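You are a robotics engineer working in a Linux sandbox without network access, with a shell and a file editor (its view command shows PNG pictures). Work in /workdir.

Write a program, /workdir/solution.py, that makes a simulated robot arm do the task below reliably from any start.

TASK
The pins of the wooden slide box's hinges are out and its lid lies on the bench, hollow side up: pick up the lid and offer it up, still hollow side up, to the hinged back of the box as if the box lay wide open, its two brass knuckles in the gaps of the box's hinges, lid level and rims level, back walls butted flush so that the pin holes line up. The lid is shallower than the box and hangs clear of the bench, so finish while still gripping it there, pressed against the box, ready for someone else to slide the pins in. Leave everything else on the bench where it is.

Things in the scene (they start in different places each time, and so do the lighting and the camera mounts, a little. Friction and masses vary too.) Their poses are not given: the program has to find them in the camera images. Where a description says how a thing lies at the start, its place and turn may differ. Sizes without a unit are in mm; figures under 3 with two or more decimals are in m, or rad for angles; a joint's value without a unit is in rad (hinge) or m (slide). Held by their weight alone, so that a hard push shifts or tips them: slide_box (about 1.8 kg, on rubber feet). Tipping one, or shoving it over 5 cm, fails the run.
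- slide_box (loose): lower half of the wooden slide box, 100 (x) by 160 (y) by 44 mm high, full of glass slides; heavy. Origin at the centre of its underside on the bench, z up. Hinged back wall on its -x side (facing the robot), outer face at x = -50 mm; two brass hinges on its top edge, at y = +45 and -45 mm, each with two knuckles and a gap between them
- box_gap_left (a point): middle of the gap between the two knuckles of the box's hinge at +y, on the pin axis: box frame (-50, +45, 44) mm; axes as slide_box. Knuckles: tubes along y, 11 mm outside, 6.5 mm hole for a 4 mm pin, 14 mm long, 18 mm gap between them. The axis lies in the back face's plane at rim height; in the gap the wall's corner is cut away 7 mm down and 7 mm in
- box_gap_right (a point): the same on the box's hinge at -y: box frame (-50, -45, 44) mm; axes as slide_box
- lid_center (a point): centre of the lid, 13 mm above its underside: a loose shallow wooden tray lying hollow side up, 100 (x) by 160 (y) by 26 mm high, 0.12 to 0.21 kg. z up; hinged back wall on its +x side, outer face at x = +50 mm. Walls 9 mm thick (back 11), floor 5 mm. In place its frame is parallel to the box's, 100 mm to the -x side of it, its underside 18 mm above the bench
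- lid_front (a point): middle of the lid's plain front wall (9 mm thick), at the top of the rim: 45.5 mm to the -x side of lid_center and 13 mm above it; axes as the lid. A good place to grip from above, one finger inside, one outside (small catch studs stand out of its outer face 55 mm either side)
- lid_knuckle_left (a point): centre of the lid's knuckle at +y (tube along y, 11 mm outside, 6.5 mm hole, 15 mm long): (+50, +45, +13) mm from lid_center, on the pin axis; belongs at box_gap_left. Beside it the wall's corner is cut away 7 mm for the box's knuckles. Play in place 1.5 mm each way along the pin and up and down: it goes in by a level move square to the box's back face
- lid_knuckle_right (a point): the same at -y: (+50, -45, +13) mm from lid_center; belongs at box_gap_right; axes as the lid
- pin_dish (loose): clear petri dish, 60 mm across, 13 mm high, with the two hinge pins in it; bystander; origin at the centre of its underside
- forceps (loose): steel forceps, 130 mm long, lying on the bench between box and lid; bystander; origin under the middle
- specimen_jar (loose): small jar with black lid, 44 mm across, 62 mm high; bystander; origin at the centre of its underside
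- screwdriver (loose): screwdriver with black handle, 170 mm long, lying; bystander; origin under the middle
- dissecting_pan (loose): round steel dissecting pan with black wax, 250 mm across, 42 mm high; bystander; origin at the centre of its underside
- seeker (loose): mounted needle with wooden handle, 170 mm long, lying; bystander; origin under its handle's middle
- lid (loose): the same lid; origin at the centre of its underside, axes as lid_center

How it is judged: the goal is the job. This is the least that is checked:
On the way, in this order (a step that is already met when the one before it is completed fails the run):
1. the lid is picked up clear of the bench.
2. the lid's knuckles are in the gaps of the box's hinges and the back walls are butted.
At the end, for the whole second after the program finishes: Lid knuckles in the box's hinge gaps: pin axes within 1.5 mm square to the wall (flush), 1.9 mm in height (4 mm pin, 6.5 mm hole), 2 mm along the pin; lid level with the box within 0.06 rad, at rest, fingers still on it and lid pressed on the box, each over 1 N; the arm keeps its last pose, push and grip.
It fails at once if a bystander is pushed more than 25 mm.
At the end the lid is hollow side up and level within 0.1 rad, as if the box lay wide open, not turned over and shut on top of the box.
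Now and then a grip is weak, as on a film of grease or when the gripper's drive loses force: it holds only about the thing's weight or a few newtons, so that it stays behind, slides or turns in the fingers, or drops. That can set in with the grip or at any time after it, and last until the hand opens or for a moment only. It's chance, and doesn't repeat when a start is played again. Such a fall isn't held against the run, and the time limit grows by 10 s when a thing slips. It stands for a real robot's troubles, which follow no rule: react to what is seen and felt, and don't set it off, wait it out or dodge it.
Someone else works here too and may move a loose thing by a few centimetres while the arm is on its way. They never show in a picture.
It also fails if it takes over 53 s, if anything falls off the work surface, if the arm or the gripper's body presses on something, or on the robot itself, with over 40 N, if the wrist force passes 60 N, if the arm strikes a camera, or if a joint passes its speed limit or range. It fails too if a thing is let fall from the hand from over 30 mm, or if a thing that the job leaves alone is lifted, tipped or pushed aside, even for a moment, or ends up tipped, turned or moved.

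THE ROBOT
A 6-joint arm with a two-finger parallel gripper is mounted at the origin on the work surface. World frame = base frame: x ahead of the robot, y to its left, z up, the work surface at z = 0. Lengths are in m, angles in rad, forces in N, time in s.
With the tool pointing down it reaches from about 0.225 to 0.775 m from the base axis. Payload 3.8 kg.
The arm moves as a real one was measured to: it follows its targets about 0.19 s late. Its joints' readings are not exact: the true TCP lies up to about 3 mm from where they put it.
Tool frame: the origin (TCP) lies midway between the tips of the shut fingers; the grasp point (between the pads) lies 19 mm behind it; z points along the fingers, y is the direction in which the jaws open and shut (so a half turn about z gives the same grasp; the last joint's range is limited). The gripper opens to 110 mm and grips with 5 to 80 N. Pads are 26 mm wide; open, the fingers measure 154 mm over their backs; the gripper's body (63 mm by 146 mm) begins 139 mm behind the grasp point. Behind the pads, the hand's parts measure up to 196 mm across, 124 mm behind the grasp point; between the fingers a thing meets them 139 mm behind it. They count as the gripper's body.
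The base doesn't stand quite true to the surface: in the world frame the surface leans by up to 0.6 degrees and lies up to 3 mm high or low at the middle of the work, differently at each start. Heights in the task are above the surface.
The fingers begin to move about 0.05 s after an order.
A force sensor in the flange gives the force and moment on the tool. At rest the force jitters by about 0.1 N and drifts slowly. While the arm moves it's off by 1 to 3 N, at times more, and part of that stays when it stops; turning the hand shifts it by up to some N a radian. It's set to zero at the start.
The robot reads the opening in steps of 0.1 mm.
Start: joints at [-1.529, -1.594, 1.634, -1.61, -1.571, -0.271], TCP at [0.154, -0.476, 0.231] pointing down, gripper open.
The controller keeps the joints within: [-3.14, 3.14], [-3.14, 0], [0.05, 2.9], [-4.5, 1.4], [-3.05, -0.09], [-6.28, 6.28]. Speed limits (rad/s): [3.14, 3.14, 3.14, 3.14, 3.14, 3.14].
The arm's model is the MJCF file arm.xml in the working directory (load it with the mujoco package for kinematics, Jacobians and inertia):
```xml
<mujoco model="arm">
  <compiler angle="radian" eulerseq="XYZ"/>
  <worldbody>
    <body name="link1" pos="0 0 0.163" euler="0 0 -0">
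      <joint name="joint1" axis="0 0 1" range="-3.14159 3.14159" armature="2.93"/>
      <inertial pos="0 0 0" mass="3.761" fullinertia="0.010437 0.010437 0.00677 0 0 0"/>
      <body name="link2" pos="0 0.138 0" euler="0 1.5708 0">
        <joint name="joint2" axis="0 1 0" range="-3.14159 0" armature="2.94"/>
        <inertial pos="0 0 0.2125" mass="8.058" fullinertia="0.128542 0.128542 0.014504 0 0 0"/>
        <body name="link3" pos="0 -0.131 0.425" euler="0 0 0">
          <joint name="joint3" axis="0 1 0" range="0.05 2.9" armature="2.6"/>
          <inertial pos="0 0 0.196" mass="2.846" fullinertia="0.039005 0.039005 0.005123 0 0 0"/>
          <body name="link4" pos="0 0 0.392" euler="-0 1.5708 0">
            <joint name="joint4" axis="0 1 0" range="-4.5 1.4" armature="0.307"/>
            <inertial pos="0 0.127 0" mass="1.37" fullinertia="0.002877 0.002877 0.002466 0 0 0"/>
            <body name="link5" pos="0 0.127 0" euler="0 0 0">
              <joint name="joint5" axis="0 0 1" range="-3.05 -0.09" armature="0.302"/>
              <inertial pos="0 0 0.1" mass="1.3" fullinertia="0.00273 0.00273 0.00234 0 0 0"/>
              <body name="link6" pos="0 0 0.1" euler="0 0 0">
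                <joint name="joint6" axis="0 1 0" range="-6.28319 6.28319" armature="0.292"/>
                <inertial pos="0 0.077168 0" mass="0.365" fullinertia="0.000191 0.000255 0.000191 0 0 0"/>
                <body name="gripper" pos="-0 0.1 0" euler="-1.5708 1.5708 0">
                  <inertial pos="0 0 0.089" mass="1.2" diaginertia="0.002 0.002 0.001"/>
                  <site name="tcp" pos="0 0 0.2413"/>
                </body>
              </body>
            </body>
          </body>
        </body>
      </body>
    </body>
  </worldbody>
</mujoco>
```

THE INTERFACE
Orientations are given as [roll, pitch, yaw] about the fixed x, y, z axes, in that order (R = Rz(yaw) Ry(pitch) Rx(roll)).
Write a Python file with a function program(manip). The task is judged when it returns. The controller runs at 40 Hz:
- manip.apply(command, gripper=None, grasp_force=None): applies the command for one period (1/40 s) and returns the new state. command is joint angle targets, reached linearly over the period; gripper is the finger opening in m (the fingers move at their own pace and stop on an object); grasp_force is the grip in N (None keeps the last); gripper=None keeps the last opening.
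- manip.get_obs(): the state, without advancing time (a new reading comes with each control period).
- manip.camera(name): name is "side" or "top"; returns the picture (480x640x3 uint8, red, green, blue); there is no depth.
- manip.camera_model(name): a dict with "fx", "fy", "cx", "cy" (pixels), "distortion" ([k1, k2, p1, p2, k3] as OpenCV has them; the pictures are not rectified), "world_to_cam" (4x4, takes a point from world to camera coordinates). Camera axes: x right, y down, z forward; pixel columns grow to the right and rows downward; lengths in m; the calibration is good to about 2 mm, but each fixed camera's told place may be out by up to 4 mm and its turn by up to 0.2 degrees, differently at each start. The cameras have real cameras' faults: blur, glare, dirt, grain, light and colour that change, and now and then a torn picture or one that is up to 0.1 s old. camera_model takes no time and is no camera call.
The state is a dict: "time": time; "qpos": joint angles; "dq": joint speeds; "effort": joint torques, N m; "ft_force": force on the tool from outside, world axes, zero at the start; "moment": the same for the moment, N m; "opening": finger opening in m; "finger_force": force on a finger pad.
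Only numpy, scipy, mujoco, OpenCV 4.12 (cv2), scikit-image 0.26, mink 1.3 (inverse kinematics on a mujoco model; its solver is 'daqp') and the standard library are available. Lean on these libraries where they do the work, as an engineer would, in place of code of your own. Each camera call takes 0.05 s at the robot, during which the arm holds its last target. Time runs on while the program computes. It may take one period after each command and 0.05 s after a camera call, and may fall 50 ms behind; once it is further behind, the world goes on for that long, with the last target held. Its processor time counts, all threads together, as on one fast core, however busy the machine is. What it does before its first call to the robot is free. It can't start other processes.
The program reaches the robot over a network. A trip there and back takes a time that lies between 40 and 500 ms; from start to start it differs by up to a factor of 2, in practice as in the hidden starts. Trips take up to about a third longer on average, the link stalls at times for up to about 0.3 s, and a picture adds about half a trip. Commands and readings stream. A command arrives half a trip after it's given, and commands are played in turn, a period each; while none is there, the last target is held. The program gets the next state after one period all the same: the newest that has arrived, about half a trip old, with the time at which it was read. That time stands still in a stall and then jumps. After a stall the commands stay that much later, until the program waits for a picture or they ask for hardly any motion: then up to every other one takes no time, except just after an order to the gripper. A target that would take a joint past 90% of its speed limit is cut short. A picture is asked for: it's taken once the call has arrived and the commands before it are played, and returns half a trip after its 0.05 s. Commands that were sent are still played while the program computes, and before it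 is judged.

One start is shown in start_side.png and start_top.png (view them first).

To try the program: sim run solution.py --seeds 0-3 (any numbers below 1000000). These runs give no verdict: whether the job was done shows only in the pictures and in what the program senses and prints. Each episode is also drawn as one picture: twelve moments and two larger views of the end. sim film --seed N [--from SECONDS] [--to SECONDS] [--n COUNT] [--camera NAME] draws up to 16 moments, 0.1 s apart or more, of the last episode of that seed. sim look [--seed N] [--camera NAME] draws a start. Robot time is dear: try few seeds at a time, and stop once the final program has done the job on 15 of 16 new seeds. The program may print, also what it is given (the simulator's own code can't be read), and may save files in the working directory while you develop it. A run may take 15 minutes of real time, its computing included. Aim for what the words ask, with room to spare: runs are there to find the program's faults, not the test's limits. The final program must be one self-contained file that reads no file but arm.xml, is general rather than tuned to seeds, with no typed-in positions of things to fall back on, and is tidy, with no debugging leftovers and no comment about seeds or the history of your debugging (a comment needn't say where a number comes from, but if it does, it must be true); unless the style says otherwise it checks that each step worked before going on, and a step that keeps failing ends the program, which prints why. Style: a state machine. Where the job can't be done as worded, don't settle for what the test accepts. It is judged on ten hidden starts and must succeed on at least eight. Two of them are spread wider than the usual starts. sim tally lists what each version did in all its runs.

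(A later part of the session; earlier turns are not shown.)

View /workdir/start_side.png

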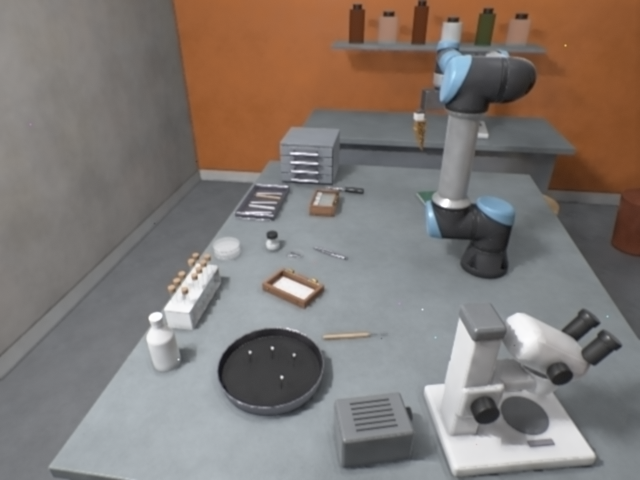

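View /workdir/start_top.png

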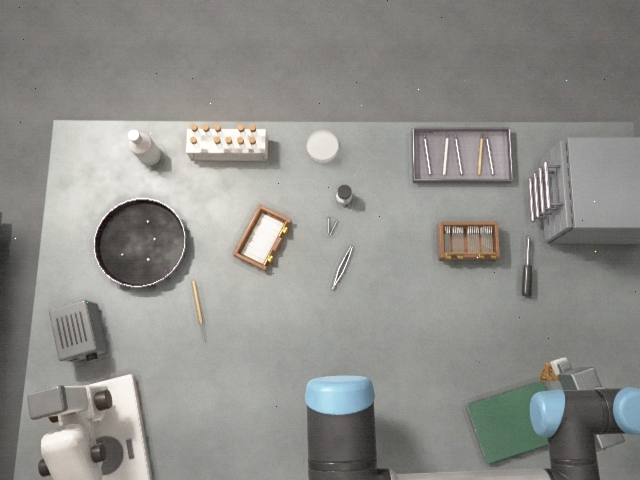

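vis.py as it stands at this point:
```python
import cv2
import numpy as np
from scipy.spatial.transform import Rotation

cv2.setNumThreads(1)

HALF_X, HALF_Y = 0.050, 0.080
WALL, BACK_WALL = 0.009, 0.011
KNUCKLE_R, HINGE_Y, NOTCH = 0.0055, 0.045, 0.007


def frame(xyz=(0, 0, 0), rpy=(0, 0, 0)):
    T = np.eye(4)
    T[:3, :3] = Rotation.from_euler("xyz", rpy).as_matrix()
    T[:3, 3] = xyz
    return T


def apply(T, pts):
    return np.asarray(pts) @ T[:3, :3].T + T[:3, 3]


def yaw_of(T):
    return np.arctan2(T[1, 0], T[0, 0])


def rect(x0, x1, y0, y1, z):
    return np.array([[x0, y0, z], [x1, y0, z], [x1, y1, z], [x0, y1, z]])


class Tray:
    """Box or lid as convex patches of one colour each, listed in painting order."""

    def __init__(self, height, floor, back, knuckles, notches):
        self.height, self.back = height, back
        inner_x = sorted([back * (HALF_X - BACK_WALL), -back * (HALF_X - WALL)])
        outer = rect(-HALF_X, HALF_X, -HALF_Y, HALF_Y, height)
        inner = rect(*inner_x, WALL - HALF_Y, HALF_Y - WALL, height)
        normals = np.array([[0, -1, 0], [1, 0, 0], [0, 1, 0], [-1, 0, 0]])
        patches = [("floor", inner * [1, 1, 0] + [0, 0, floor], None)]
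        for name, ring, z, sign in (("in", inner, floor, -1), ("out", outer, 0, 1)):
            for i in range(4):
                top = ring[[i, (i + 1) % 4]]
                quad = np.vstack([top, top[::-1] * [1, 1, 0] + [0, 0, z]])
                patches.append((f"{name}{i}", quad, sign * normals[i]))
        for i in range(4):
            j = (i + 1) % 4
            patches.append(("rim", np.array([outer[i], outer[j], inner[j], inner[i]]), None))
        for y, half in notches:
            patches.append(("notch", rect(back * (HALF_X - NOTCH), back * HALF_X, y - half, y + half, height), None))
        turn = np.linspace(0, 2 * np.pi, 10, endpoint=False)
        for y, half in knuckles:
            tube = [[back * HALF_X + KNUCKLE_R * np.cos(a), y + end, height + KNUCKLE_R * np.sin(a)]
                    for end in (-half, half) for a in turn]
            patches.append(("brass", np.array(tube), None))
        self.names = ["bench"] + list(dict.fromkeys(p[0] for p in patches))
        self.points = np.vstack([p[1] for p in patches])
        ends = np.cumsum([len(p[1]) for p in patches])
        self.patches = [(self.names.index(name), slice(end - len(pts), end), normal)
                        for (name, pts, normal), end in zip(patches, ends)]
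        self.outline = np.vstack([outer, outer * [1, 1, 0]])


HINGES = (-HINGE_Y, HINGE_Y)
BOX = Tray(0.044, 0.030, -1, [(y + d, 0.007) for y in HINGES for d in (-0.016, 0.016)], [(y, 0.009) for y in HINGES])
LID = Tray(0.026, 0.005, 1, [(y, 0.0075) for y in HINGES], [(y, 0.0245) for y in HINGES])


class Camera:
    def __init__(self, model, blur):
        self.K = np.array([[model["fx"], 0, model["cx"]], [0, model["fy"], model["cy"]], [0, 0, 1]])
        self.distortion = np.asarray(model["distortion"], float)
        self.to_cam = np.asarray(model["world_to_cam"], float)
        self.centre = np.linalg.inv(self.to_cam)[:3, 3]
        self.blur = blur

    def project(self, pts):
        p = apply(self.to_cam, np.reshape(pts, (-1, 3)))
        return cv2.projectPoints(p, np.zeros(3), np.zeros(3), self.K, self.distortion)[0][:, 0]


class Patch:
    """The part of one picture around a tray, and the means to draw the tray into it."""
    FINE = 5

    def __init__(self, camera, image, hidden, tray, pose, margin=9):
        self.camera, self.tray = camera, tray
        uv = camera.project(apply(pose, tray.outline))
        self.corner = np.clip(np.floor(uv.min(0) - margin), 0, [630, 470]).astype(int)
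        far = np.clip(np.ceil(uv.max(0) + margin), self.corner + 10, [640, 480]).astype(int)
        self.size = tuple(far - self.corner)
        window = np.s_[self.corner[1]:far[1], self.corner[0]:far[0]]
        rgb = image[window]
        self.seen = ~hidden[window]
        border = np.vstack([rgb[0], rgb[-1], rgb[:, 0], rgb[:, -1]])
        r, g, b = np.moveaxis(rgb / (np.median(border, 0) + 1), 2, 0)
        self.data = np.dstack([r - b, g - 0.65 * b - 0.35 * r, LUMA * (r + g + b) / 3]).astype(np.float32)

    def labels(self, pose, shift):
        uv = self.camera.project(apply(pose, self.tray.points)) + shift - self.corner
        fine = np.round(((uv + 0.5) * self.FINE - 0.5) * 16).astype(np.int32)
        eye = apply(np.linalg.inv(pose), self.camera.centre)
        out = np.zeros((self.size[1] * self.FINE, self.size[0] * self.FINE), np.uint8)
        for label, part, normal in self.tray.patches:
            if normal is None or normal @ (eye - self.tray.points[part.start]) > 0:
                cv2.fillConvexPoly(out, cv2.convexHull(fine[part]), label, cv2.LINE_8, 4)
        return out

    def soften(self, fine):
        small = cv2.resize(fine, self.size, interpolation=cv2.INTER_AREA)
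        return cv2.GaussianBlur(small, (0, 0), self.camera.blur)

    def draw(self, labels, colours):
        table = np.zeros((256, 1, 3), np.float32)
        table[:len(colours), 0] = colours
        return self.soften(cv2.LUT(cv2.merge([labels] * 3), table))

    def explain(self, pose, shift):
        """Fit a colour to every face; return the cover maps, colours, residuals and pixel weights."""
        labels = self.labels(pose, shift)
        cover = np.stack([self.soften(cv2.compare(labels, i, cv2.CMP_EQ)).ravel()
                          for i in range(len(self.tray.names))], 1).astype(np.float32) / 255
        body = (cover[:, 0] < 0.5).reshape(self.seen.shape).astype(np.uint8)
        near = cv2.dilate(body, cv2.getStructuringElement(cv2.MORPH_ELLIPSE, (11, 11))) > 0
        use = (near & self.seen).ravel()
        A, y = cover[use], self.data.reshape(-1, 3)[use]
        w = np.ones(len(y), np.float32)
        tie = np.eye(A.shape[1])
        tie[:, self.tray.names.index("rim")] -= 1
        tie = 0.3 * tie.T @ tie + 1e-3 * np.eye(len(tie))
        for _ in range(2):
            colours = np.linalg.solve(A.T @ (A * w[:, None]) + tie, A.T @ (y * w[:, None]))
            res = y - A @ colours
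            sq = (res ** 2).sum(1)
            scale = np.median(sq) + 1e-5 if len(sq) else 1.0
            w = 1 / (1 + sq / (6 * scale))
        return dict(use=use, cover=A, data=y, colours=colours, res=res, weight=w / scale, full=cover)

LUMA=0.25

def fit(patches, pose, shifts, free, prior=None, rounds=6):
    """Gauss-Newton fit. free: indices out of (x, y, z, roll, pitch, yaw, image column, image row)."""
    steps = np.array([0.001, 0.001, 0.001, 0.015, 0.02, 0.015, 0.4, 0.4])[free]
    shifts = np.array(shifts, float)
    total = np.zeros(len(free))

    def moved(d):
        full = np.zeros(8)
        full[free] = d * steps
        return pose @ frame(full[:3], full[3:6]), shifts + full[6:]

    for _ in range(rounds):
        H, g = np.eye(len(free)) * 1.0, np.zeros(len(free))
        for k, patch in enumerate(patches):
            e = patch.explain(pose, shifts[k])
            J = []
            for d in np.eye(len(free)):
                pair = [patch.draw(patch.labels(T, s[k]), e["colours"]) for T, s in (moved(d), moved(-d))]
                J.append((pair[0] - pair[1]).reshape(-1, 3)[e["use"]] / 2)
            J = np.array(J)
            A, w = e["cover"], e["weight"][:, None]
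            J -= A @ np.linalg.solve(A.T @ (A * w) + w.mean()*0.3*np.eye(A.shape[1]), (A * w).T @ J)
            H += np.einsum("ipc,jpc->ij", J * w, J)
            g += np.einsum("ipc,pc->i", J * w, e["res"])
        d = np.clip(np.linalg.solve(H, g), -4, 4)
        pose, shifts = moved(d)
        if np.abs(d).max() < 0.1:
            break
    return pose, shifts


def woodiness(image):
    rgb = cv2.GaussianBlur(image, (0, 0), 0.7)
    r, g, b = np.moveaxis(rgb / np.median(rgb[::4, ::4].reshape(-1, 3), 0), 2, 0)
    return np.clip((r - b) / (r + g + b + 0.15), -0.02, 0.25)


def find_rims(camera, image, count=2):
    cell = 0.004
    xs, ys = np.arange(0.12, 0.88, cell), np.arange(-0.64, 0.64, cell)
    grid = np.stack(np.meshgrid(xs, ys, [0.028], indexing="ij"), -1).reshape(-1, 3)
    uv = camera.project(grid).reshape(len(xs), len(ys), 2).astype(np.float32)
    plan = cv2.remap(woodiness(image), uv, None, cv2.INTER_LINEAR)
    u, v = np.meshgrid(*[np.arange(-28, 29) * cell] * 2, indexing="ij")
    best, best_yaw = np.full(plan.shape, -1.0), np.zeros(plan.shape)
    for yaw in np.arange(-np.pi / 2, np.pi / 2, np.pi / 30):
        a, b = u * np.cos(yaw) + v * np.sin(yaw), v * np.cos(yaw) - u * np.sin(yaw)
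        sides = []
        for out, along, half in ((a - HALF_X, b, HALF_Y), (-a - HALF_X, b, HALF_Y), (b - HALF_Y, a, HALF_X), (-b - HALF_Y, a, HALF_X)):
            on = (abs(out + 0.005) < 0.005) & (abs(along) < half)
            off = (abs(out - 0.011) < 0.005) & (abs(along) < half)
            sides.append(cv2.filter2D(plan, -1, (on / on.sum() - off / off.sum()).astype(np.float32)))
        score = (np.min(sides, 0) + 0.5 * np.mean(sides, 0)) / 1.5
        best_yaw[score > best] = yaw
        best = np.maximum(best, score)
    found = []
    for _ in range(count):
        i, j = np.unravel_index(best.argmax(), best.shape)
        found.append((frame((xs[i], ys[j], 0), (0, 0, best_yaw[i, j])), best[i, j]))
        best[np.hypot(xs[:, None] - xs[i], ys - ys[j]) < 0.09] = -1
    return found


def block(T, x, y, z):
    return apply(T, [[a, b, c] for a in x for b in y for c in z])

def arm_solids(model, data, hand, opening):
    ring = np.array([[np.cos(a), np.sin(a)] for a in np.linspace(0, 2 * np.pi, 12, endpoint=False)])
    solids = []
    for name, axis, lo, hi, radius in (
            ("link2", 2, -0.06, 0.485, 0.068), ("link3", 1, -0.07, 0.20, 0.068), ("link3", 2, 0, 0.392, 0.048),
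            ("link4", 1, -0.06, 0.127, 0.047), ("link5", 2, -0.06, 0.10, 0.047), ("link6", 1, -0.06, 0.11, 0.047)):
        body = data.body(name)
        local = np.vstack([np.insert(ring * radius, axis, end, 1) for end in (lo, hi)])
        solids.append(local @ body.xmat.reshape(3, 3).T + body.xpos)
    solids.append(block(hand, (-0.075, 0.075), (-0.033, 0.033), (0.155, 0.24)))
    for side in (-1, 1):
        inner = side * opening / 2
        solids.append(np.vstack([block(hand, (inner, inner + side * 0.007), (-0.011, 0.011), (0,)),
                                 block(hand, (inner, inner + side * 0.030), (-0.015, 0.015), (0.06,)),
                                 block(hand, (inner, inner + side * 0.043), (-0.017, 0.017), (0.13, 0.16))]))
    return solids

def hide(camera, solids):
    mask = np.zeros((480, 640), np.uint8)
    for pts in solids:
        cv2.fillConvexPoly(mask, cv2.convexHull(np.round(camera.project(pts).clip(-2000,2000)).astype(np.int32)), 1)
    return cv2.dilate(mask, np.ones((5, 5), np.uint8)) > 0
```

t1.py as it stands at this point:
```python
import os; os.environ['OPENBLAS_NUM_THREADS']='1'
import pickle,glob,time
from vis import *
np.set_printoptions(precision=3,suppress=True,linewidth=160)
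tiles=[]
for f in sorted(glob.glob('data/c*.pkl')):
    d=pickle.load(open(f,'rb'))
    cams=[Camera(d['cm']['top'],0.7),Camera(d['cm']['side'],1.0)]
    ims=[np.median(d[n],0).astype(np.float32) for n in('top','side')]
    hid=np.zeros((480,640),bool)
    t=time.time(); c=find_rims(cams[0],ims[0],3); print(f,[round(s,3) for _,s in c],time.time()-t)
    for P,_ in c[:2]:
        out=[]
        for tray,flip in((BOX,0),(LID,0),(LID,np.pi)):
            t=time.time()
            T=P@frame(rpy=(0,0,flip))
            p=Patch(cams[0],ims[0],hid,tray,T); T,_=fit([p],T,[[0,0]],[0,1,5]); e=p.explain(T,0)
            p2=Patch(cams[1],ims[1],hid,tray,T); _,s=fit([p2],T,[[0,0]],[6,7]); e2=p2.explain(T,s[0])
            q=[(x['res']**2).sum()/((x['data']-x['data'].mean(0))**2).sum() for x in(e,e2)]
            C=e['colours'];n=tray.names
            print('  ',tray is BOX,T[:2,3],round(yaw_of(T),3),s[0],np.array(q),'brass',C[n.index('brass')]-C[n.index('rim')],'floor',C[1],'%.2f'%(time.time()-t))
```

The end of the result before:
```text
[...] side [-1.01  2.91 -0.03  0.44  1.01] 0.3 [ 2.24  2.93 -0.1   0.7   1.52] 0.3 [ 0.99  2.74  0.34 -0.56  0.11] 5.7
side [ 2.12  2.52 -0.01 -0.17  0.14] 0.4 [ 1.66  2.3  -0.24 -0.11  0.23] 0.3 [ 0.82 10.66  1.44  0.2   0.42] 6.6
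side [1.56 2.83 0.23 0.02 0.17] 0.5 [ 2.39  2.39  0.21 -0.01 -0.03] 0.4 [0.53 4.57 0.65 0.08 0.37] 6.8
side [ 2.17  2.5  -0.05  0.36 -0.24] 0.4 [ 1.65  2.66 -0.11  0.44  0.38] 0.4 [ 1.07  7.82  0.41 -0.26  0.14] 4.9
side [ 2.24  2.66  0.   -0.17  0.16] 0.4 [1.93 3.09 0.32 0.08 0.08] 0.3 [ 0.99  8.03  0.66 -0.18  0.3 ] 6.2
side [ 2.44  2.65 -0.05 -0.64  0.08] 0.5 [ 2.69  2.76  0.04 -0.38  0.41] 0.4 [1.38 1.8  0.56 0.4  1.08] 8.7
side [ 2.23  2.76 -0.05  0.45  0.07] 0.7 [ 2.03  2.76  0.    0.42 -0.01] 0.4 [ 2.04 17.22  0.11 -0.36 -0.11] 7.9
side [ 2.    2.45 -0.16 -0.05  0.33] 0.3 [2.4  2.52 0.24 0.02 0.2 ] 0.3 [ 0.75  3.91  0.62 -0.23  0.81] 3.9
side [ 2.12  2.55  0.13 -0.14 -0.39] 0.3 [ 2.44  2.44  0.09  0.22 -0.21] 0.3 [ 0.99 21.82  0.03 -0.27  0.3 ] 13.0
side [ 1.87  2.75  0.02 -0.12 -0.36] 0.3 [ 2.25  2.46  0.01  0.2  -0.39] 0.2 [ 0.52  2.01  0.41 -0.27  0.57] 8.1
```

```bash
cd /workdir; cat > v4.py <<'E'
import pickle
from vis import *
poses=pickle.load(open('data/poses.pk','rb'))
rows=[]
for tray,k in((LID,1),(BOX,0)):
  r=[]
  for z in (0.005,tray.height):
    acc=[]
    for f,P in poses.items():
        d=pickle.load(open(f,'rb')); cam=Camera(d['cm']['top'],1); im=np.median(d['top'],0).astype(np.float32)
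        xs,ys=np.arange(.07,-.07,-.00025),np.arange(.1,-.1,-.00025)
        g=np.stack(np.meshgrid(xs,ys,[z],indexing='ij'),-1).reshape(-1,3)
        uv=cam.project(apply(P[k],g)).reshape(len(xs),len(ys),2).astype(np.float32)
        o=cv2.remap(im,uv,None,cv2.INTER_CUBIC); acc.append(o/np.median(o[:20],(0,1))*150)
    o=np.clip(np.mean(acc,0),0,255).astype(np.uint8)[...,::-1].copy()
    for x in range(0,800,40): o[:8,x]=0; o[276:284,x]=0
    for y in range(0,560,40): o[y,:8]=0; o[y,396:404]=0
    r.append(o)
  rows.append(np.hstack(r))
cv2.imwrite('pics/e.png',np.vstack(rows))
E
python v4.py
```

View /workdir/pics/e.png

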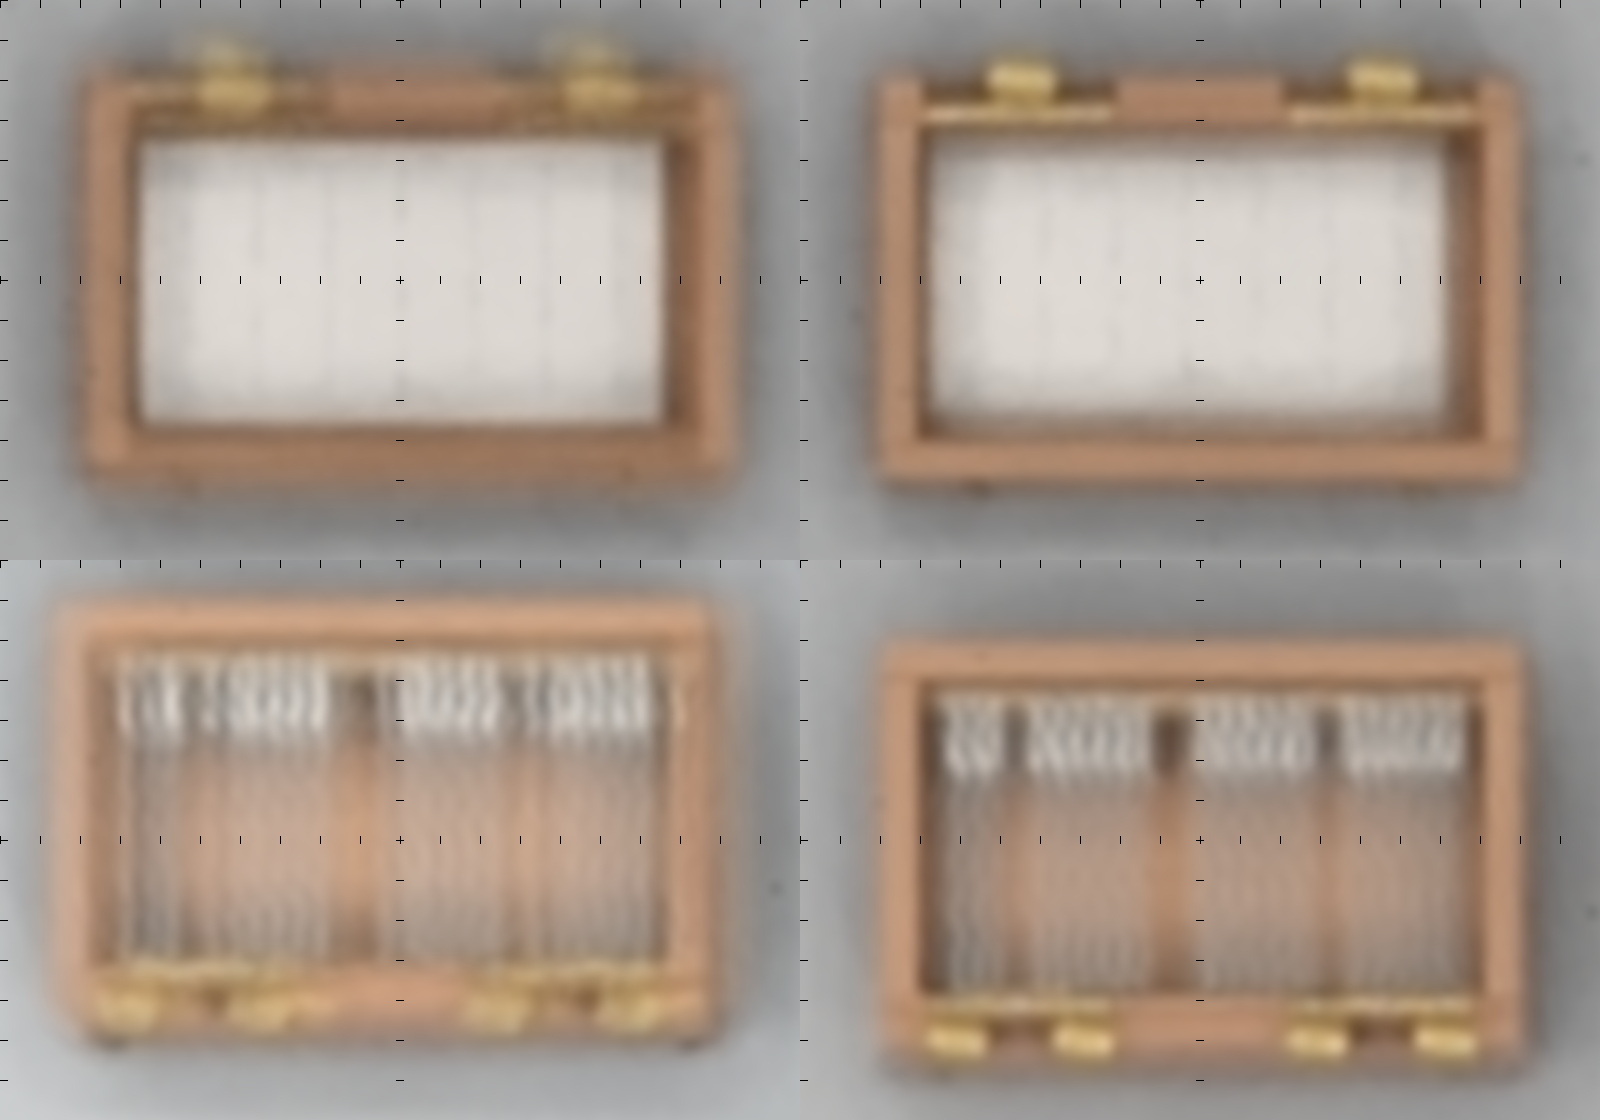

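```bash
cd /workdir; cat > p_vis.py <<'E'
"""Pick up the slide box's lid and hold it against the box's hinges, ready for the pins.

The two cameras find box and lid by fitting a drawn model of each to the pictures. The lid is
gripped by its front wall, measured again next to the box, and put in under force control.

Frames: the "hand" frame is at the TCP with z up and x along the jaws' travel. The frames of box
and lid are at the centre of their undersides. Poses are 4x4 matrices; units are m, rad, N, s.
"""
from collections import deque

import cv2
import mink
import mujoco
import numpy as np
from scipy.spatial.transform import Rotation

cv2.setNumThreads(1)

# Box and lid
HALF_X, HALF_Y = 0.050, 0.080
BOX_HEIGHT, LID_HEIGHT, LID_FLOOR = 0.044, 0.026, 0.005
WALL, BACK_WALL = 0.009, 0.011
HINGES, KNUCKLE_RADIUS, NOTCH = (-0.045, 0.045), 0.0055, 0.007


# ---------------------------------------------------------------- geometry

def frame(xyz=(0, 0, 0), rpy=(0, 0, 0)):
    pose = np.eye(4)
    pose[:3, :3] = Rotation.from_euler("xyz", rpy).as_matrix()
    pose[:3, 3] = xyz
    return pose


def unframe(pose):
    """The pose as (x, y, z, roll, pitch, yaw)."""
    return np.r_[pose[:3, 3], Rotation.from_matrix(pose[:3, :3]).as_euler("xyz")]


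def inv(pose):
    return np.linalg.inv(pose)


def place(pose, points):
    return np.asarray(points) @ pose[:3, :3].T + pose[:3, 3]


def raised(pose, height):
    return frame((0, 0, height)) @ pose


def wrap(angle):
    return (angle + np.pi) % (2 * np.pi) - np.pi


def rect(xs, ys, z):
    return np.array([[xs[0], ys[0], z], [xs[1], ys[0], z], [xs[1], ys[1], z], [xs[0], ys[1], z]])


def block(xs, ys, zs):
    return np.vstack([rect(xs, ys, z) for z in zs])


def tube(radius, axis, ends):
    turn = np.linspace(0, 2 * np.pi, 12, endpoint=False)
    ring = radius * np.c_[np.cos(turn), np.sin(turn)]
    return np.vstack([np.insert(ring, axis, end, 1) for end in ends])


# ---------------------------------------------------------------- vision

class Tray:
    """Box or lid as convex faces of one colour each, listed in painting order."""

    def __init__(self, height, floor, back, contents, knuckles, notch_half):
        inner_x = sorted([back * (HALF_X - BACK_WALL), -back * (HALF_X - WALL)])
        outer = rect((-HALF_X, HALF_X), (-HALF_Y, HALF_Y), height)
        inner = rect(inner_x, (WALL - HALF_Y, HALF_Y - WALL), height)
        outward = np.array([[0, -1, 0], [1, 0, 0], [0, 1, 0], [-1, 0, 0]])
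        faces = [("floor", inner * [1, 1, 0] + [0, 0, floor], None)]
        faces += [(f"content{i}", quad, None) for i, quad in enumerate(contents)]
        for name, ring, foot, sign in (("inside", inner, floor, -1), ("outside", outer, FOOT, 1)):
            for i in range(4):
                top = ring[[i, (i + 1) % 4]]
                faces.append((f"{name}{i}", np.vstack([top, top * [1, 1, 0] + [0, 0, foot]]), sign * outward[i]))
        faces += [("rim", np.vstack([outer[[i - 1, i]], inner[[i - 1, i]]]), None) for i in range(4)]
        edge, cut, inside = back * (HALF_X - np.array([0, NOTCH, BACK_WALL]))
        for y in HINGES:
            faces.append(("notch", rect((cut, edge), (y - notch_half, y + notch_half), height), None))
            faces.append(("leaf", rect((inside, cut), (y - 0.023, y + 0.023), height), None))
            faces += [("brass", tube(KNUCKLE_RADIUS, 1, ends) + [edge, y, height], None) for ends in knuckles]
        self.names = ["bench"] + list(dict.fromkeys(name for name, _, _ in faces))
        self.points = np.vstack([points for _, points, _ in faces])
        stops = np.cumsum([len(points) for _, points, _ in faces])
        self.faces = [(self.names.index(name), slice(stop - len(points), stop), normal)
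                      for (name, points, normal), stop in zip(faces, stops)]
        self.wood = np.array([not name.startswith(("bench", "content")) for name in self.names])
        # Faces that are too small to show their own colour are drawn toward the rim's.
        tie = np.eye(len(self.names))
        tie[:, self.names.index("rim")] -= 1
        tie *= np.where(self.wood, TIE, 0.1)[:, None]
        self.tie = tie.T @ tie + 1e-3 * np.eye(len(tie))

FOOT=0; TIE=0.7; SLIDES=0.034; CARD=(-0.037,0.035,0.066); LUMA=0.0; CAUCHY=6; GROW=1.3
def make():
  global BOX,LID
  BOX = Tray(BOX_HEIGHT, SLIDES, -1,
           [rect(xs, ys, SLIDES) for xs in ((-0.039, -0.02), (-0.02, 0.017), (0.017, 0.038))
            for ys in ((-0.066, -0.045), (-0.045, 0), (0, 0.045), (0.045, 0.066))],
           [(-0.023, -0.009), (0.009, 0.023)], 0.009)
  LID = Tray(LID_HEIGHT, LID_FLOOR, 1, [rect(CARD[:2], (-CARD[2], CARD[2]), LID_FLOOR)],
           [(-0.0075, 0.0075)], 0.0245)
make()

class Camera:
    def __init__(self, model, blur):
        self.matrix = np.array([[model["fx"], 0, model["cx"]], [0, model["fy"], model["cy"]], [0, 0, 1]])
        self.distortion = np.asarray(model["distortion"], float)
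        self.to_camera = np.asarray(model["world_to_cam"], float)
        self.centre = inv(self.to_camera)[:3, 3]
        self.blur = blur                # of the colour, in pixels
        self.shift = np.zeros(2)        # correction of the told calibration, in pixels

    def project(self, points):
        p = place(self.to_camera, np.reshape(points, (-1, 3)))
        xy = p[:, :2] / p[:, 2:]
        x, y = xy.T
        r2 = x * x + y * y
        k1, k2, p1, p2, k3 = self.distortion
        xy = (xy * (1 + r2 * (k1 + r2 * (k2 + r2 * k3)))[:, None]
              + np.c_[2 * p1 * x * y + p2 * (r2 + 2 * x * x), p1 * (r2 + 2 * y * y) + 2 * p2 * x * y])
        return xy @ self.matrix[:2, :2].T + self.matrix[:2, 2] + self.shift

    def covered_by(self, solids):
        """Mask of the pixels that convex solids cover or bleed their colour into."""
        mask = np.zeros((480, 640), np.uint8)
        for points in solids:
            pixels = np.round(self.project(points).clip(-2000, 2000)).astype(np.int32)
            cv2.fillConvexPoly(mask, cv2.convexHull(pixels), 1)
        size = 2 * round(GROW * self.blur) + 1
        return cv2.dilate(mask, cv2.getStructuringElement(cv2.MORPH_ELLIPSE, (size, size))) > 0


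class Patch:
    """The colour of a picture around a tray, and the means to draw the tray for comparison."""
    FINE = 5

    def __init__(self, camera, image, solids, tray, pose, margin=12):
        self.camera, self.tray = camera, tray
        pixels = camera.project(place(pose, tray.points))
        self.corner = np.clip(np.floor(pixels.min(0) - margin), 0, [620, 460]).astype(int)
        far = np.clip(np.ceil(pixels.max(0) + margin), self.corner + 20, [640, 480]).astype(int)
        self.size = tuple(far - self.corner)
        window = np.s_[self.corner[1]:far[1], self.corner[0]:far[0]]
        hidden = camera.covered_by(solids)
        self.seen = ~hidden[window]
        around = np.s_[max(self.corner[1] - 40, 0):far[1] + 40:2, max(self.corner[0] - 40, 0):far[0] + 40:2]
        self.colour = chroma(image[window], image[around][~hidden[around]], camera.blur)

    def labels(self, pose, shift=0):
        pixels = self.camera.project(place(pose, self.tray.points)) + shift - self.corner
        fine = np.round(((pixels + 0.5) * self.FINE - 0.5) * 16).astype(np.int32)
        eye = place(inv(pose), self.camera.centre)
        labels = np.zeros((self.size[1] * self.FINE, self.size[0] * self.FINE), np.uint8)
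        for label, part, normal in self.tray.faces:
            if normal is None or normal @ (eye - self.tray.points[part.start]) > 0:
                cv2.fillConvexPoly(labels, cv2.convexHull(fine[part]), label, cv2.LINE_8, 4)
        return labels

    def soften(self, fine):
        small = cv2.resize(fine, self.size, interpolation=cv2.INTER_AREA).astype(np.float32)
        return cv2.GaussianBlur(small, (0, 0), self.camera.blur)

    def draw(self, labels, colours):
        table = np.zeros((2, 256), np.float32)
        table[:, :len(colours)] = colours.T
        return np.dstack([self.soften(cv2.LUT(labels, row)) for row in table])

    def explain(self, pose, shift=0):
        """Fit a colour to each face of the tray at this pose, by robust least squares."""
        labels = self.labels(pose, shift)
        cover = np.dstack([self.soften(cv2.compare(labels, i, cv2.CMP_EQ)) for i in range(len(self.tray.names))]) / 255
        near = cv2.dilate((cover[..., 0] < 0.5).astype(np.uint8),
                          cv2.getStructuringElement(cv2.MORPH_ELLIPSE, (13, 13))) > 0
        self.used = near & self.seen
        self.cover, colour = cover[self.used], self.colour[self.used]
        weight = np.ones((len(colour), 1))
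        for _ in range(3):
            self.solver = np.linalg.solve(self.cover.T @ (self.cover * weight) + self.tray.tie, (self.cover * weight).T)
            self.colours = self.solver @ colour
            self.residual = colour - self.cover @ self.colours
            square = (self.residual ** 2).sum(1, keepdims=True)
            scale = np.median(square) + 1e-6 if len(square) else 1.0
            weight = 1 / (1 + square / (CAUCHY * scale))
        # The blur makes neighbouring pixels' errors alike, so each counts for less.
        self.weight = weight / (scale * 2 * np.pi * self.camera.blur ** 2)
        spread = (weight * (colour - colour.mean(0)) ** 2).sum() if len(colour) else 0
        self.misfit = ((weight * square).sum() + 1e-6) / (spread + 1e-6)

    def brassiness(self):
        """How much yellower than the rim the knuckles came out in the last fit."""
        red, blue = self.colours[self.tray.names.index("brass")] - self.colours[self.tray.names.index("rim")]
        return -blue - 0.6 * red


def chroma(rgb, surroundings, blur):
    """Red and blue colour difference, scaled so that the bench is zero, lit or shaded."""
    luma, red, blue = np.moveaxis(cv2.cvtColor(rgb, cv2.COLOR_RGB2YCrCb) - np.float32([0, 0.5, 0.5]), 2, 0)
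    bench = cv2.cvtColor(surroundings[None], cv2.COLOR_RGB2YCrCb)[0] - [0, 0.5, 0.5]
    level = np.median(bench[:, 0]) + 1
    tint = np.median(bench[:, 1:] / (bench[:, :1] + 1), 0)
    return ((np.dstack([red, blue]) - cv2.GaussianBlur(luma, (0, 0), blur)[..., None] * tint) / level).astype(np.float32)


def fit(patches, pose, spread, start=None, rounds=8):
    """Fit a tray to the patches by Gauss-Newton steps, with `pose` as the prior.

    spread is the prior's standard deviation in x, y, z, roll, pitch, yaw (tray's axes) and in the
    picture's column and row; zero holds that value fixed. Returns the pose and the picture shift.
    """
    free = np.flatnonzero(spread)
    probe = np.array([0.002, 0.002, 0.002, 0.03, 0.04, 0.03, 0.7, 0.7])
    prior = np.diag((probe[free] / np.array(spread)[free]) ** 2)
    value = np.zeros(8)
    if start is not None:
        value[:6] = unframe(inv(pose) @ start)

    def at(v):
        return pose @ frame(v[:3], v[3:6]), v[6:]

    for _ in range(rounds):
        hessian, gradient = prior.copy(), -prior @ (value / probe)[free]
        probes = [(at(value + d), at(value - d)) for d in np.diag(probe / 2)[free]]
        for patch in patches:
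            patch.explain(*at(value))
            slopes = np.array([(patch.draw(patch.labels(*up), patch.colours)
                                - patch.draw(patch.labels(*down), patch.colours))[patch.used] for up, down in probes])
            reduced = slopes - patch.cover @ (patch.solver @ slopes)
            hessian += np.einsum("ipc,jpc->ij", reduced * patch.weight, reduced)
            gradient += np.einsum("ipc,pc->i", reduced * patch.weight, patch.residual)
        step = np.linalg.solve(hessian, gradient)
        step /= max(1, abs(step).max() / 3)
        value[free] += step * probe[free]
        if abs(step).max() < 0.08:
            break
    patches[0].sd=np.sqrt(np.diag(np.linalg.inv(hessian)))*probe[free]
    return at(value)


ON_BENCH = (0.02, 0.02, 0, 0, 0, 0.2, 0, 0)
PICTURE_SHIFT = (0, 0, 0, 0, 0, 0, 5, 5)
E
cat > t5.py <<'E'
import os; os.environ['OPENBLAS_NUM_THREADS']='1'
import pickle,glob,time,sys
import p_vis as V
from p_vis import *
np.set_printoptions(precision=1,suppress=True,linewidth=200,floatmode='fixed',sign=' ')
poses=pickle.load(open('data/poses.pk','rb'))
D={f:pickle.load(open(f,'rb')) for f in poses}
def run(verbose=False,bt=1.55,bs=2.6,**kw):
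    old={k:getattr(V,k) for k in kw}
    for k in kw: setattr(V,k,kw[k])
    V.make(); R=[]
    for f,(box,lid) in poses.items():
        d=D[f]; cams=[Camera(d['cm']['top'],bt),Camera(d['cm']['side'],bs)]
        ims=[np.mean(d[n],0).astype(np.float32) for n in('top','side')]; r=[]; t=time.time()
        for tray,T in((V.LID,lid),(V.BOX,box)):
            p=Patch(cams[0],ims[0],[],tray,T); T,_=fit([p],T,ON_BENCH)
            q=Patch(cams[1],ims[1],[],tray,T); _,s=fit([q],T,PICTURE_SHIFT)
            T2,_=fit([q],T,(0,0,0,.3,.3,.3,5,5))
            r+=[*s,*unframe(inv(T)@T2)[3:]*1e3,p.misfit*100,q.misfit*100,p.brassiness()*100]
        R.append(r)
        if verbose: print(np.array(r),round(time.time()-t,2))
    R=np.array(R); print(bt,bs,kw,'mean',R.mean(0),'\n    sd',R.std(0),'dshift',(R[:,:2]-R[:,8:10]).mean(0)*10,(R[:,:2]-R[:,8:10]).std(0)*10)
    for k in kw: setattr(V,k,old[k])
if __name__=='__main__':
    run(True)
    for kw in(dict(TIE=.2),dict(TIE=2),dict(bs=2.3,bt=1.4),dict(bs=2.9,bt=1.7),dict(SLIDES=.028),dict(SLIDES=.04),dict(FOOT=.002),dict(CARD=(-.038,.036,.068)),dict(CARD=(-.036,.034,.065))): run(**kw)
E
python t5.py
```

```text
[ -0.2   0.4   0.6 -15.3  -4.3   1.3   0.5  10.4  -0.1  -0.7  25.4   0.0  -6.4   1.4   0.3   6.2] 0.25
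[ -0.6   1.2   6.8  -2.4  16.2   1.2   0.3   7.4  -0.4   0.2  28.6 -12.3  15.4   1.7   0.5   8.2] 0.22
[ -0.3  -1.2 -14.3  -9.7  -6.1   0.7   1.0  11.5  -0.4  -1.4  31.7   2.9  -1.0   1.5   0.3   6.0] 0.28
[ 1.3  0.6 11.5 15.2 10.3  0.9  0.3 10.6  2.1 -0.5 42.8 -5.6 39.8  3.4  0.6  4.2] 0.27
[ -1.0   0.1   4.0 -15.1   1.0   1.3   0.5   7.3  -1.0   0.2  43.1 -11.2  17.2   1.3   0.3   7.5] 0.22
[ -1.7   0.3   9.3   4.5 -31.9   0.7   0.7   6.7  -1.5   0.6  42.8  28.4  24.3   1.9   1.3   8.8] 0.3
[ -0.1  -0.4 -17.6 -11.5  20.6   1.7   0.5   5.4  -0.8  -0.4  43.3   6.0   3.7   2.1   1.2   7.1] 0.28
[ -1.3  -0.4 -20.7  34.3  10.6   0.6   0.7  10.3  -1.3  -0.8  43.2 -20.5   9.1   1.4   0.4  10.2] 0.27
[  0.6  -1.0  -5.0 -32.6   4.4   1.2   1.0   7.1   0.6  -0.4  26.5  36.7   1.3   1.4   1.6   8.7] 0.28
[ 0.4  3.4  4.4  7.3 13.7  2.7  0.4  2.0 -0.1  1.8 23.3  2.4  4.5  4.7  0.3  6.9] 0.34
[ -2.8   0.0  -5.0  51.0  -5.7   1.5   0.5   2.4  -3.8  -0.1  36.2 -13.6  13.9   5.2   1.1   2.3] 0.4
[-0.3  0.8 19.0 18.4 -1.1  0.7  0.5 10.5 -0.4  1.4 41.5  6.5 22.1  1.6  0.8  8.4] 0.24
1.55 2.6 {} mean [-0.5  0.3 -0.6  3.7  2.3  1.2  0.6  7.6 -0.6 -0.0 35.7  1.6 12.0  2.3  0.7  7.0] 
    sd [  1.1   1.1  11.7  22.4  13.4   0.6   0.2   3.1   1.3   0.9   7.7  16.1  12.3   1.3   0.4   2.1] dshift [ 0.8  3.3] [ 4.5  6.9]
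1.55 2.6 {'TIE': 0.2} mean [-0.6  0.4 -0.4  1.6  1.7  1.1  0.5  7.8 -0.6 -0.0 31.1  3.0 10.3  2.2  0.7  7.0] 
    sd [  1.0   1.1  10.6  22.8  11.2   0.6   0.2   3.4   1.3   0.9   7.5  17.6  11.7   1.3   0.4   2.2] dshift [ 0.2  4.6] [ 4.5  7.7]
1.55 2.6 {'TIE': 2} mean [-0.3  0.1 -0.3  5.3 -0.5  1.8  0.7  4.7 -0.5 -0.1 35.5  0.6 13.5  3.1  0.9  6.3] 
    sd [  1.0   1.2  13.2  22.1  16.6   0.7   0.3   1.4   1.3   0.9   9.7  14.5  12.5   1.6   0.5   1.7] dshift [ 1.8  2.3] [ 5.1  6.5]
1.4 2.3 {} mean [-0.5  0.3 -0.6  5.5  1.7  1.0  0.6  7.5 -0.5 -0.1 31.1  2.0 11.8  2.1  1.0  6.9] 
    sd [  1.0   1.2  11.9  17.0  15.7   0.5   0.2   3.0   1.3   0.9   8.9  16.5  13.2   1.3   0.5   2.0] dshift [ 0.5  3.6] [ 4.6  6.5]
1.7 2.9 {} mean [-0.6  0.3  0.3  1.4  0.2  1.5  0.7  7.8 -0.7  0.0 38.4  1.5 12.1  2.6  0.7  7.0] 
    sd [  1.1   1.1  11.1  31.3  11.2   0.6   0.3   3.1   1.3   0.9   8.0  18.4  12.4   1.3   0.4   2.1] dshift [ 1.1  3.0] [ 4.8  7.3]
1.55 2.6 {'SLIDES': 0.028} mean [-0.5  0.3 -0.6  3.7  2.3  1.2  0.6  7.6 -0.6 -0.1 28.1  0.2 10.3  2.3  0.7  7.2] 
    sd [  1.1   1.1  11.7  22.4  13.4   0.6   0.2   3.1   1.3   0.9   9.5  16.9  12.4   1.3   0.4   2.1] dshift [ 0.8  3.8] [ 4.4  6.2]
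1.55 2.6 {'SLIDES': 0.04} mean [-0.5  0.3 -0.6  3.7  2.3  1.2  0.6  7.6 -0.6  0.1 35.7  2.7 11.9  2.4  0.8  6.6] 
    sd [  1.1   1.1  11.7  22.4  13.4   0.6   0.2   3.1   1.3   0.9   8.1  17.0  12.7   1.3   0.5   2.0] dshift [ 1.2  2.3] [ 4.7  7.4]
1.55 2.6 {'FOOT': 0.002} mean [-0.5  0.5 -1.4  7.8  2.6  1.2  0.5  7.7 -0.6  0.3 25.4  2.3 10.1  2.3  0.7  7.0] 
    sd [  1.1   1.2   8.6  15.9  11.9   0.6   0.2   3.0   1.3   0.9   7.3  18.4  11.7   1.3   0.4   2.1] dshift [ 0.7  2.0] [ 4.2  6.2]
1.55 2.6 {'CARD': (-0.038, 0.036, 0.068)} mean [-0.5  0.4 -0.3  3.8  1.6  1.3  0.6  7.7 -0.6 -0.0 35.7  1.6 12.0  2.3  0.7  7.0] 
    sd [  1.1   1.1  12.8  23.2  15.3   0.5   0.2   3.1   1.3   0.9   7.7  16.1  12.3   1.3   0.4   2.1] dshift [ 0.9  3.9] [ 4.5  6.8]
1.55 2.6 {'CARD': (-0.036, 0.034, 0.065)} mean [-0.5  0.3 -0.9  4.1  2.0  1.2  0.6  7.6 -0.6 -0.0 35.7  1.6 12.0  2.3  0.7  7.0] 
    sd [  1.1   1.1  11.5  21.5  13.1   0.6   0.2   3.0   1.3   0.9   7.7  16.1  12.3   1.3   0.4   2.1] dshift [ 0.6  3.1] [ 4.5  7.1]
```

```bash
cd /workdir; python - <<'E'
s=open('p_vis.py').read()
s=s.replace("def __init__(self, height, floor, back,","def __init__(self, height, foot, floor, back,").replace('''for name, ring, foot, sign in (("inside", inner, floor, -1), ("outside", outer, FOOT, 1))''','''for name, ring, low, sign in (("inside", inner, floor, -1), ("outside", outer, foot, 1))''').replace("[0, 0, foot]]), sign","[0, 0, low]]), sign")
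s=s.replace("FOOT=0; TIE=0.7; SLIDES=0.034;","FOOT=0.003; LFOOT=0.001; TIE=0.4; SLIDES=0.028;").replace("Tray(BOX_HEIGHT, SLIDES","Tray(BOX_HEIGHT, FOOT, SLIDES").replace("Tray(LID_HEIGHT, LID_FLOOR","Tray(LID_HEIGHT, LFOOT, LID_FLOOR")
s+='''IN_HAND = (0.010, 0.015, 0.008, 0.1, 0.1, 0.006, 0, 0)
FIRM_IN_HAND = (0.010, 0.015, 0.006, 0.007, 0.015, 0.003, 0, 0)


def find_rims(camera, image):
    """Rough poses of the two most rim-like wooden rectangles on the bench."""
    cell = 0.005
    xs, ys = np.arange(0.12, 0.88, cell), np.arange(-0.64, 0.64, cell)
    grid = np.stack(np.meshgrid(xs, ys, [0.028], indexing="ij"), -1)
    pixels = camera.project(grid).reshape(len(xs), len(ys), 2).astype(np.float32)
    plan = cv2.remap(cv2.GaussianBlur(image, (0, 0), 0.8), pixels, None, cv2.INTER_LINEAR)
    red, green, blue = np.moveaxis(plan / np.median(plan[plan.any(2)], 0), 2, 0)
    wood = np.clip((red - blue) / (red + green + blue + 0.15), -0.02, 0.25)
    u, v = np.meshgrid(*[np.arange(-22, 23) * cell] * 2, indexing="ij")
    best, best_yaw = np.full(wood.shape, -1.0), np.zeros(wood.shape)
    for yaw in np.arange(-np.pi / 2, np.pi / 2, np.pi / 24):
        a, b = u * np.cos(yaw) + v * np.sin(yaw), v * np.cos(yaw) - u * np.sin(yaw)
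        sides = []
        for out, beside in [(s * a - HALF_X, abs(b) < HALF_Y) for s in (-1, 1)] + \\
                           [(s * b - HALF_Y, abs(a) < HALF_X) for s in (-1, 1)]:
            on, off = beside & (abs(out + 0.005) < 0.005), beside & (abs(out - 0.011) < 0.005)
            sides.append(cv2.filter2D(wood, -1, (on / on.sum() - off / off.sum()).astype(np.float32)))
        score = np.min(sides, 0) + 0.5 * np.mean(sides, 0)
        best_yaw[score > best] = yaw
        best = np.maximum(best, score)
    poses = []
    for _ in range(2):
        i, j = np.unravel_index(best.argmax(), best.shape)
        poses.append(frame((xs[i], ys[j], 0), (0, 0, best_yaw[i, j])))
        best[np.hypot(xs[:, None] - xs[i], ys - ys[j]) < 0.09] = -1
    return poses


def search(views, solids, tray, pose, reach, turn):
    """Rough pose of a tray that may have moved, by correlating its drawing with the visible pixels."""
    steps = np.arange(-reach, reach + 1e-6, 0.003)
    offsets = np.stack(np.meshgrid(steps, steps, [0]), -1).reshape(-1, 3)
    yaws = np.linspace(-turn, turn, 2 * round(turn / 0.08) + 1)
    scores = np.zeros((len(yaws), len(offsets)))
    for camera, image in views:
        shifts = camera.project(pose[:3, 3] + offsets) - camera.project(pose[:3, 3])
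        pad = int(abs(shifts).max()) + 2
        small, large = Patch(camera, image, [], tray, pose), Patch(camera, image, solids, tray, pose, 12 + pad)
        wood = cv2.GaussianBlur(large.colour[..., 0] - large.colour[..., 1], (0, 0), 0.7)
        if large.seen.mean() < 0.1:
            continue
        seen = large.seen.astype(np.float32)
        wood = np.clip(wood / (np.percentile(wood[large.seen], 99) + 1e-3), 0, 1) * seen
        where = (shifts + small.corner - large.corner).astype(np.float32)[None]
        for i, yaw in enumerate(yaws):
            drawn = small.soften(np.float32(tray.wood)[small.labels(pose @ frame(rpy=(0, 0, yaw)))])
            gain = (2 * cv2.matchTemplate(wood, drawn, cv2.TM_CCORR)
                    - 0.7 * cv2.matchTemplate(seen, drawn ** 2, cv2.TM_CCORR))
            scores[i] += cv2.remap(gain, where, None, cv2.INTER_LINEAR)[0]
    i, j = np.unravel_index(scores.argmax(), scores.shape)
    return frame(offsets[j]) @ pose @ frame(rpy=(0, 0, yaws[i]))


def identify(camera, image, solids):
    """Poses of box and lid from the top picture. The knuckles tell which is which, and their backs."""
    readings = []
    for rough in find_rims(camera, image):
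        readings.append([])
        for tray, turn in ((BOX, 0), (LID, 0), (LID, np.pi)):
            pose = rough @ frame(rpy=(0, 0, turn))
            patch = Patch(camera, image, solids, tray, pose)
            pose, _ = fit([patch], pose, ON_BENCH, rounds=3)
            patch.explain(pose)
            readings[-1].append((patch.brassiness(), pose))
    pairs = [(a[0], lid) for a, b in (readings, readings[::-1]) for lid in b[1:]]
    box, lid = max(pairs, key=lambda pair: pair[0][0] + pair[1][0])
    return box[1], lid[1]
'''
open('p_vis.py','w').write(s)
E
cat > t6.py <<'E'
import os; os.environ['OPENBLAS_NUM_THREADS']='1'
import pickle,glob,time,sys
from p_vis import *
np.set_printoptions(precision=1,suppress=True,linewidth=200,floatmode='fixed',sign=' ')
poses=pickle.load(open('data/poses.pk','rb'))
for f,(box,lid) in poses.items():
    d=pickle.load(open(f,'rb')); cam=Camera(d['cm']['top'],1.5); im=d['top'][0].astype(np.float32); t=time.time()
    b,l=identify(cam,im,[]); print(unframe(inv(box)@b)*1e3,unframe(inv(lid)@l)*1e3,time.time()-t)
    for rough in find_rims(cam, im):
        o=[]
        for tray, turn in ((BOX, 0), (LID, 0), (LID, np.pi)):
            pose = rough @ frame(rpy=(0, 0, turn)); patch = Patch(cam, im, [], tray, pose)
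            pose, _ = fit([patch], pose, ON_BENCH, rounds=3); patch.explain(pose); o+=[patch.brassiness()*100,patch.misfit*100,patch.colour[patch.used][patch.cover[:,2:].T[[n.startswith('content') for n in tray.names[2:]]].sum(0)>.8,0].mean()/patch.colours[tray.names.index('rim'),0]*100]
        print('     ',np.array(o))
E
python t6.py
```

```text
[-1.1  0.2  0.0  0.0  0.0  1.7] [ 0.8 -0.0  0.0  0.0  0.0  4.3] 0.8638753890991211
      [ 6.0  1.6 38.8 -4.2  4.7 42.5 -3.3  3.1 39.5]
      [-1.9  2.2 20.2 10.5  1.5 18.1 -1.6  2.4 18.4]
[-1.1  0.2  0.0  0.0  0.0  1.4] [ 0.1  0.5  0.0  0.0  0.0 -2.8] 1.003117561340332
      [ 7.9  2.8 46.4 -4.3  6.4 51.0 -1.4  5.5 47.4]
      [-3.4  2.5  6.1  7.5  2.0  5.0 -3.5  2.8  5.1]
[-0.4  0.4  0.0  0.0  0.0 -0.5] [ 0.2  0.3  0.0  0.0  0.0  1.4] 0.9396016597747803
      [-3.2  0.6 11.8 -3.7  1.1 10.8 11.2  0.6 10.4]
      [ 6.1  1.5 31.6 -2.7  5.0 35.9 -2.0  3.9 33.3]
[-0.3  0.9  0.0  0.0  0.0  0.5] [ 0.0 -0.3  0.0  0.0  0.0 -2.3] 0.9469735622406006
      [-1.5  1.0 22.7 10.7  0.7 20.1 -2.0  1.2 21.0]
      [ 4.3  3.6 41.6 -0.7  8.5 55.1 -1.5  7.7 39.4]
[-0.8  0.4  0.0  0.0  0.0  1.4] [ 0.1  0.7  0.0  0.0  0.0  1.2] 0.8353588581085205
      [ 7.5  1.2 44.5 -3.7  4.3 47.7 -3.3  3.2 45.2]
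      [-3.7  1.2 34.2  7.3  1.1 32.1 -3.6  1.8 33.0]
[-0.7 -0.4  0.0  0.0  0.0  0.3] [ 0.2  0.6  0.0  0.0  0.0 -4.3] 0.8612451553344727
      [ 9.1  1.8 43.1 -3.0  5.1 46.7 -1.7  3.6 43.9]
      [-3.8  1.0 20.7  7.0  0.7 18.0 -3.2  1.2 18.4]
[-0.2 -0.5  0.0  0.0  0.0 -0.4] [-0.0  0.7  0.0  0.0  0.0  0.3] 0.9349997043609619
      [-2.6  3.0 17.8 -0.5  3.4 17.5  4.9  3.2 17.1]
      [ 7.1  3.2 45.1 -3.3  8.1 50.5 -1.4  7.1 47.3]
[-1.2 -0.1  0.0  0.0  0.0  0.1] [ 0.8  0.3  0.0  0.0  0.0 -1.0] 0.871307373046875
      [10.1  1.3 51.6 -3.2  6.1 53.2 -4.7  4.2 49.3]
      [-3.7  0.8  3.8 -2.2  1.0  3.3 10.7  0.6  2.6]
[-0.8 -0.5  0.0  0.0  0.0 -0.5] [ 0.3  0.5  0.0  0.0  0.0 -2.2] 0.8648135662078857
      [-4.1  2.1 21.9  6.7  1.3 19.2 -2.9  2.2 19.3]
      [ 8.8  1.4 45.5 -2.4  5.2 51.1 -1.6  4.2 46.2]
[-0.8  0.6  0.0  0.0  0.0  4.0] [ 0.6  0.2  0.0  0.0  0.0  3.6] 0.9526565074920654
      [ 7.2  6.0 54.5 -4.8 12.0 47.7 -5.5  9.4 46.8]
      [-2.7  3.9  1.8 -5.0  4.0  0.6  0.8  3.8  0.4]
[-0.6  0.3  0.0  0.0  0.0  1.1] [-0.1 -0.7  0.0  0.0  0.0 -2.1] 0.8109240531921387
      [-1.8  5.0  5.6  2.1  4.8  4.3 -1.9  5.6  4.4]
      [ 2.5  8.9 24.8 -1.3  8.6 26.2 -2.8  7.7 24.1]
[-0.5 -0.3  0.0  0.0  0.0  0.8] [ 0.5  0.4  0.0  0.0  0.0  1.0] 0.8020114898681641
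      [-2.7  1.3 11.9 10.6  0.7  9.5 -2.5  1.0  9.9]
      [ 8.2  1.4 56.4 -2.1  5.7 62.9 -2.6  5.3 55.4]
```

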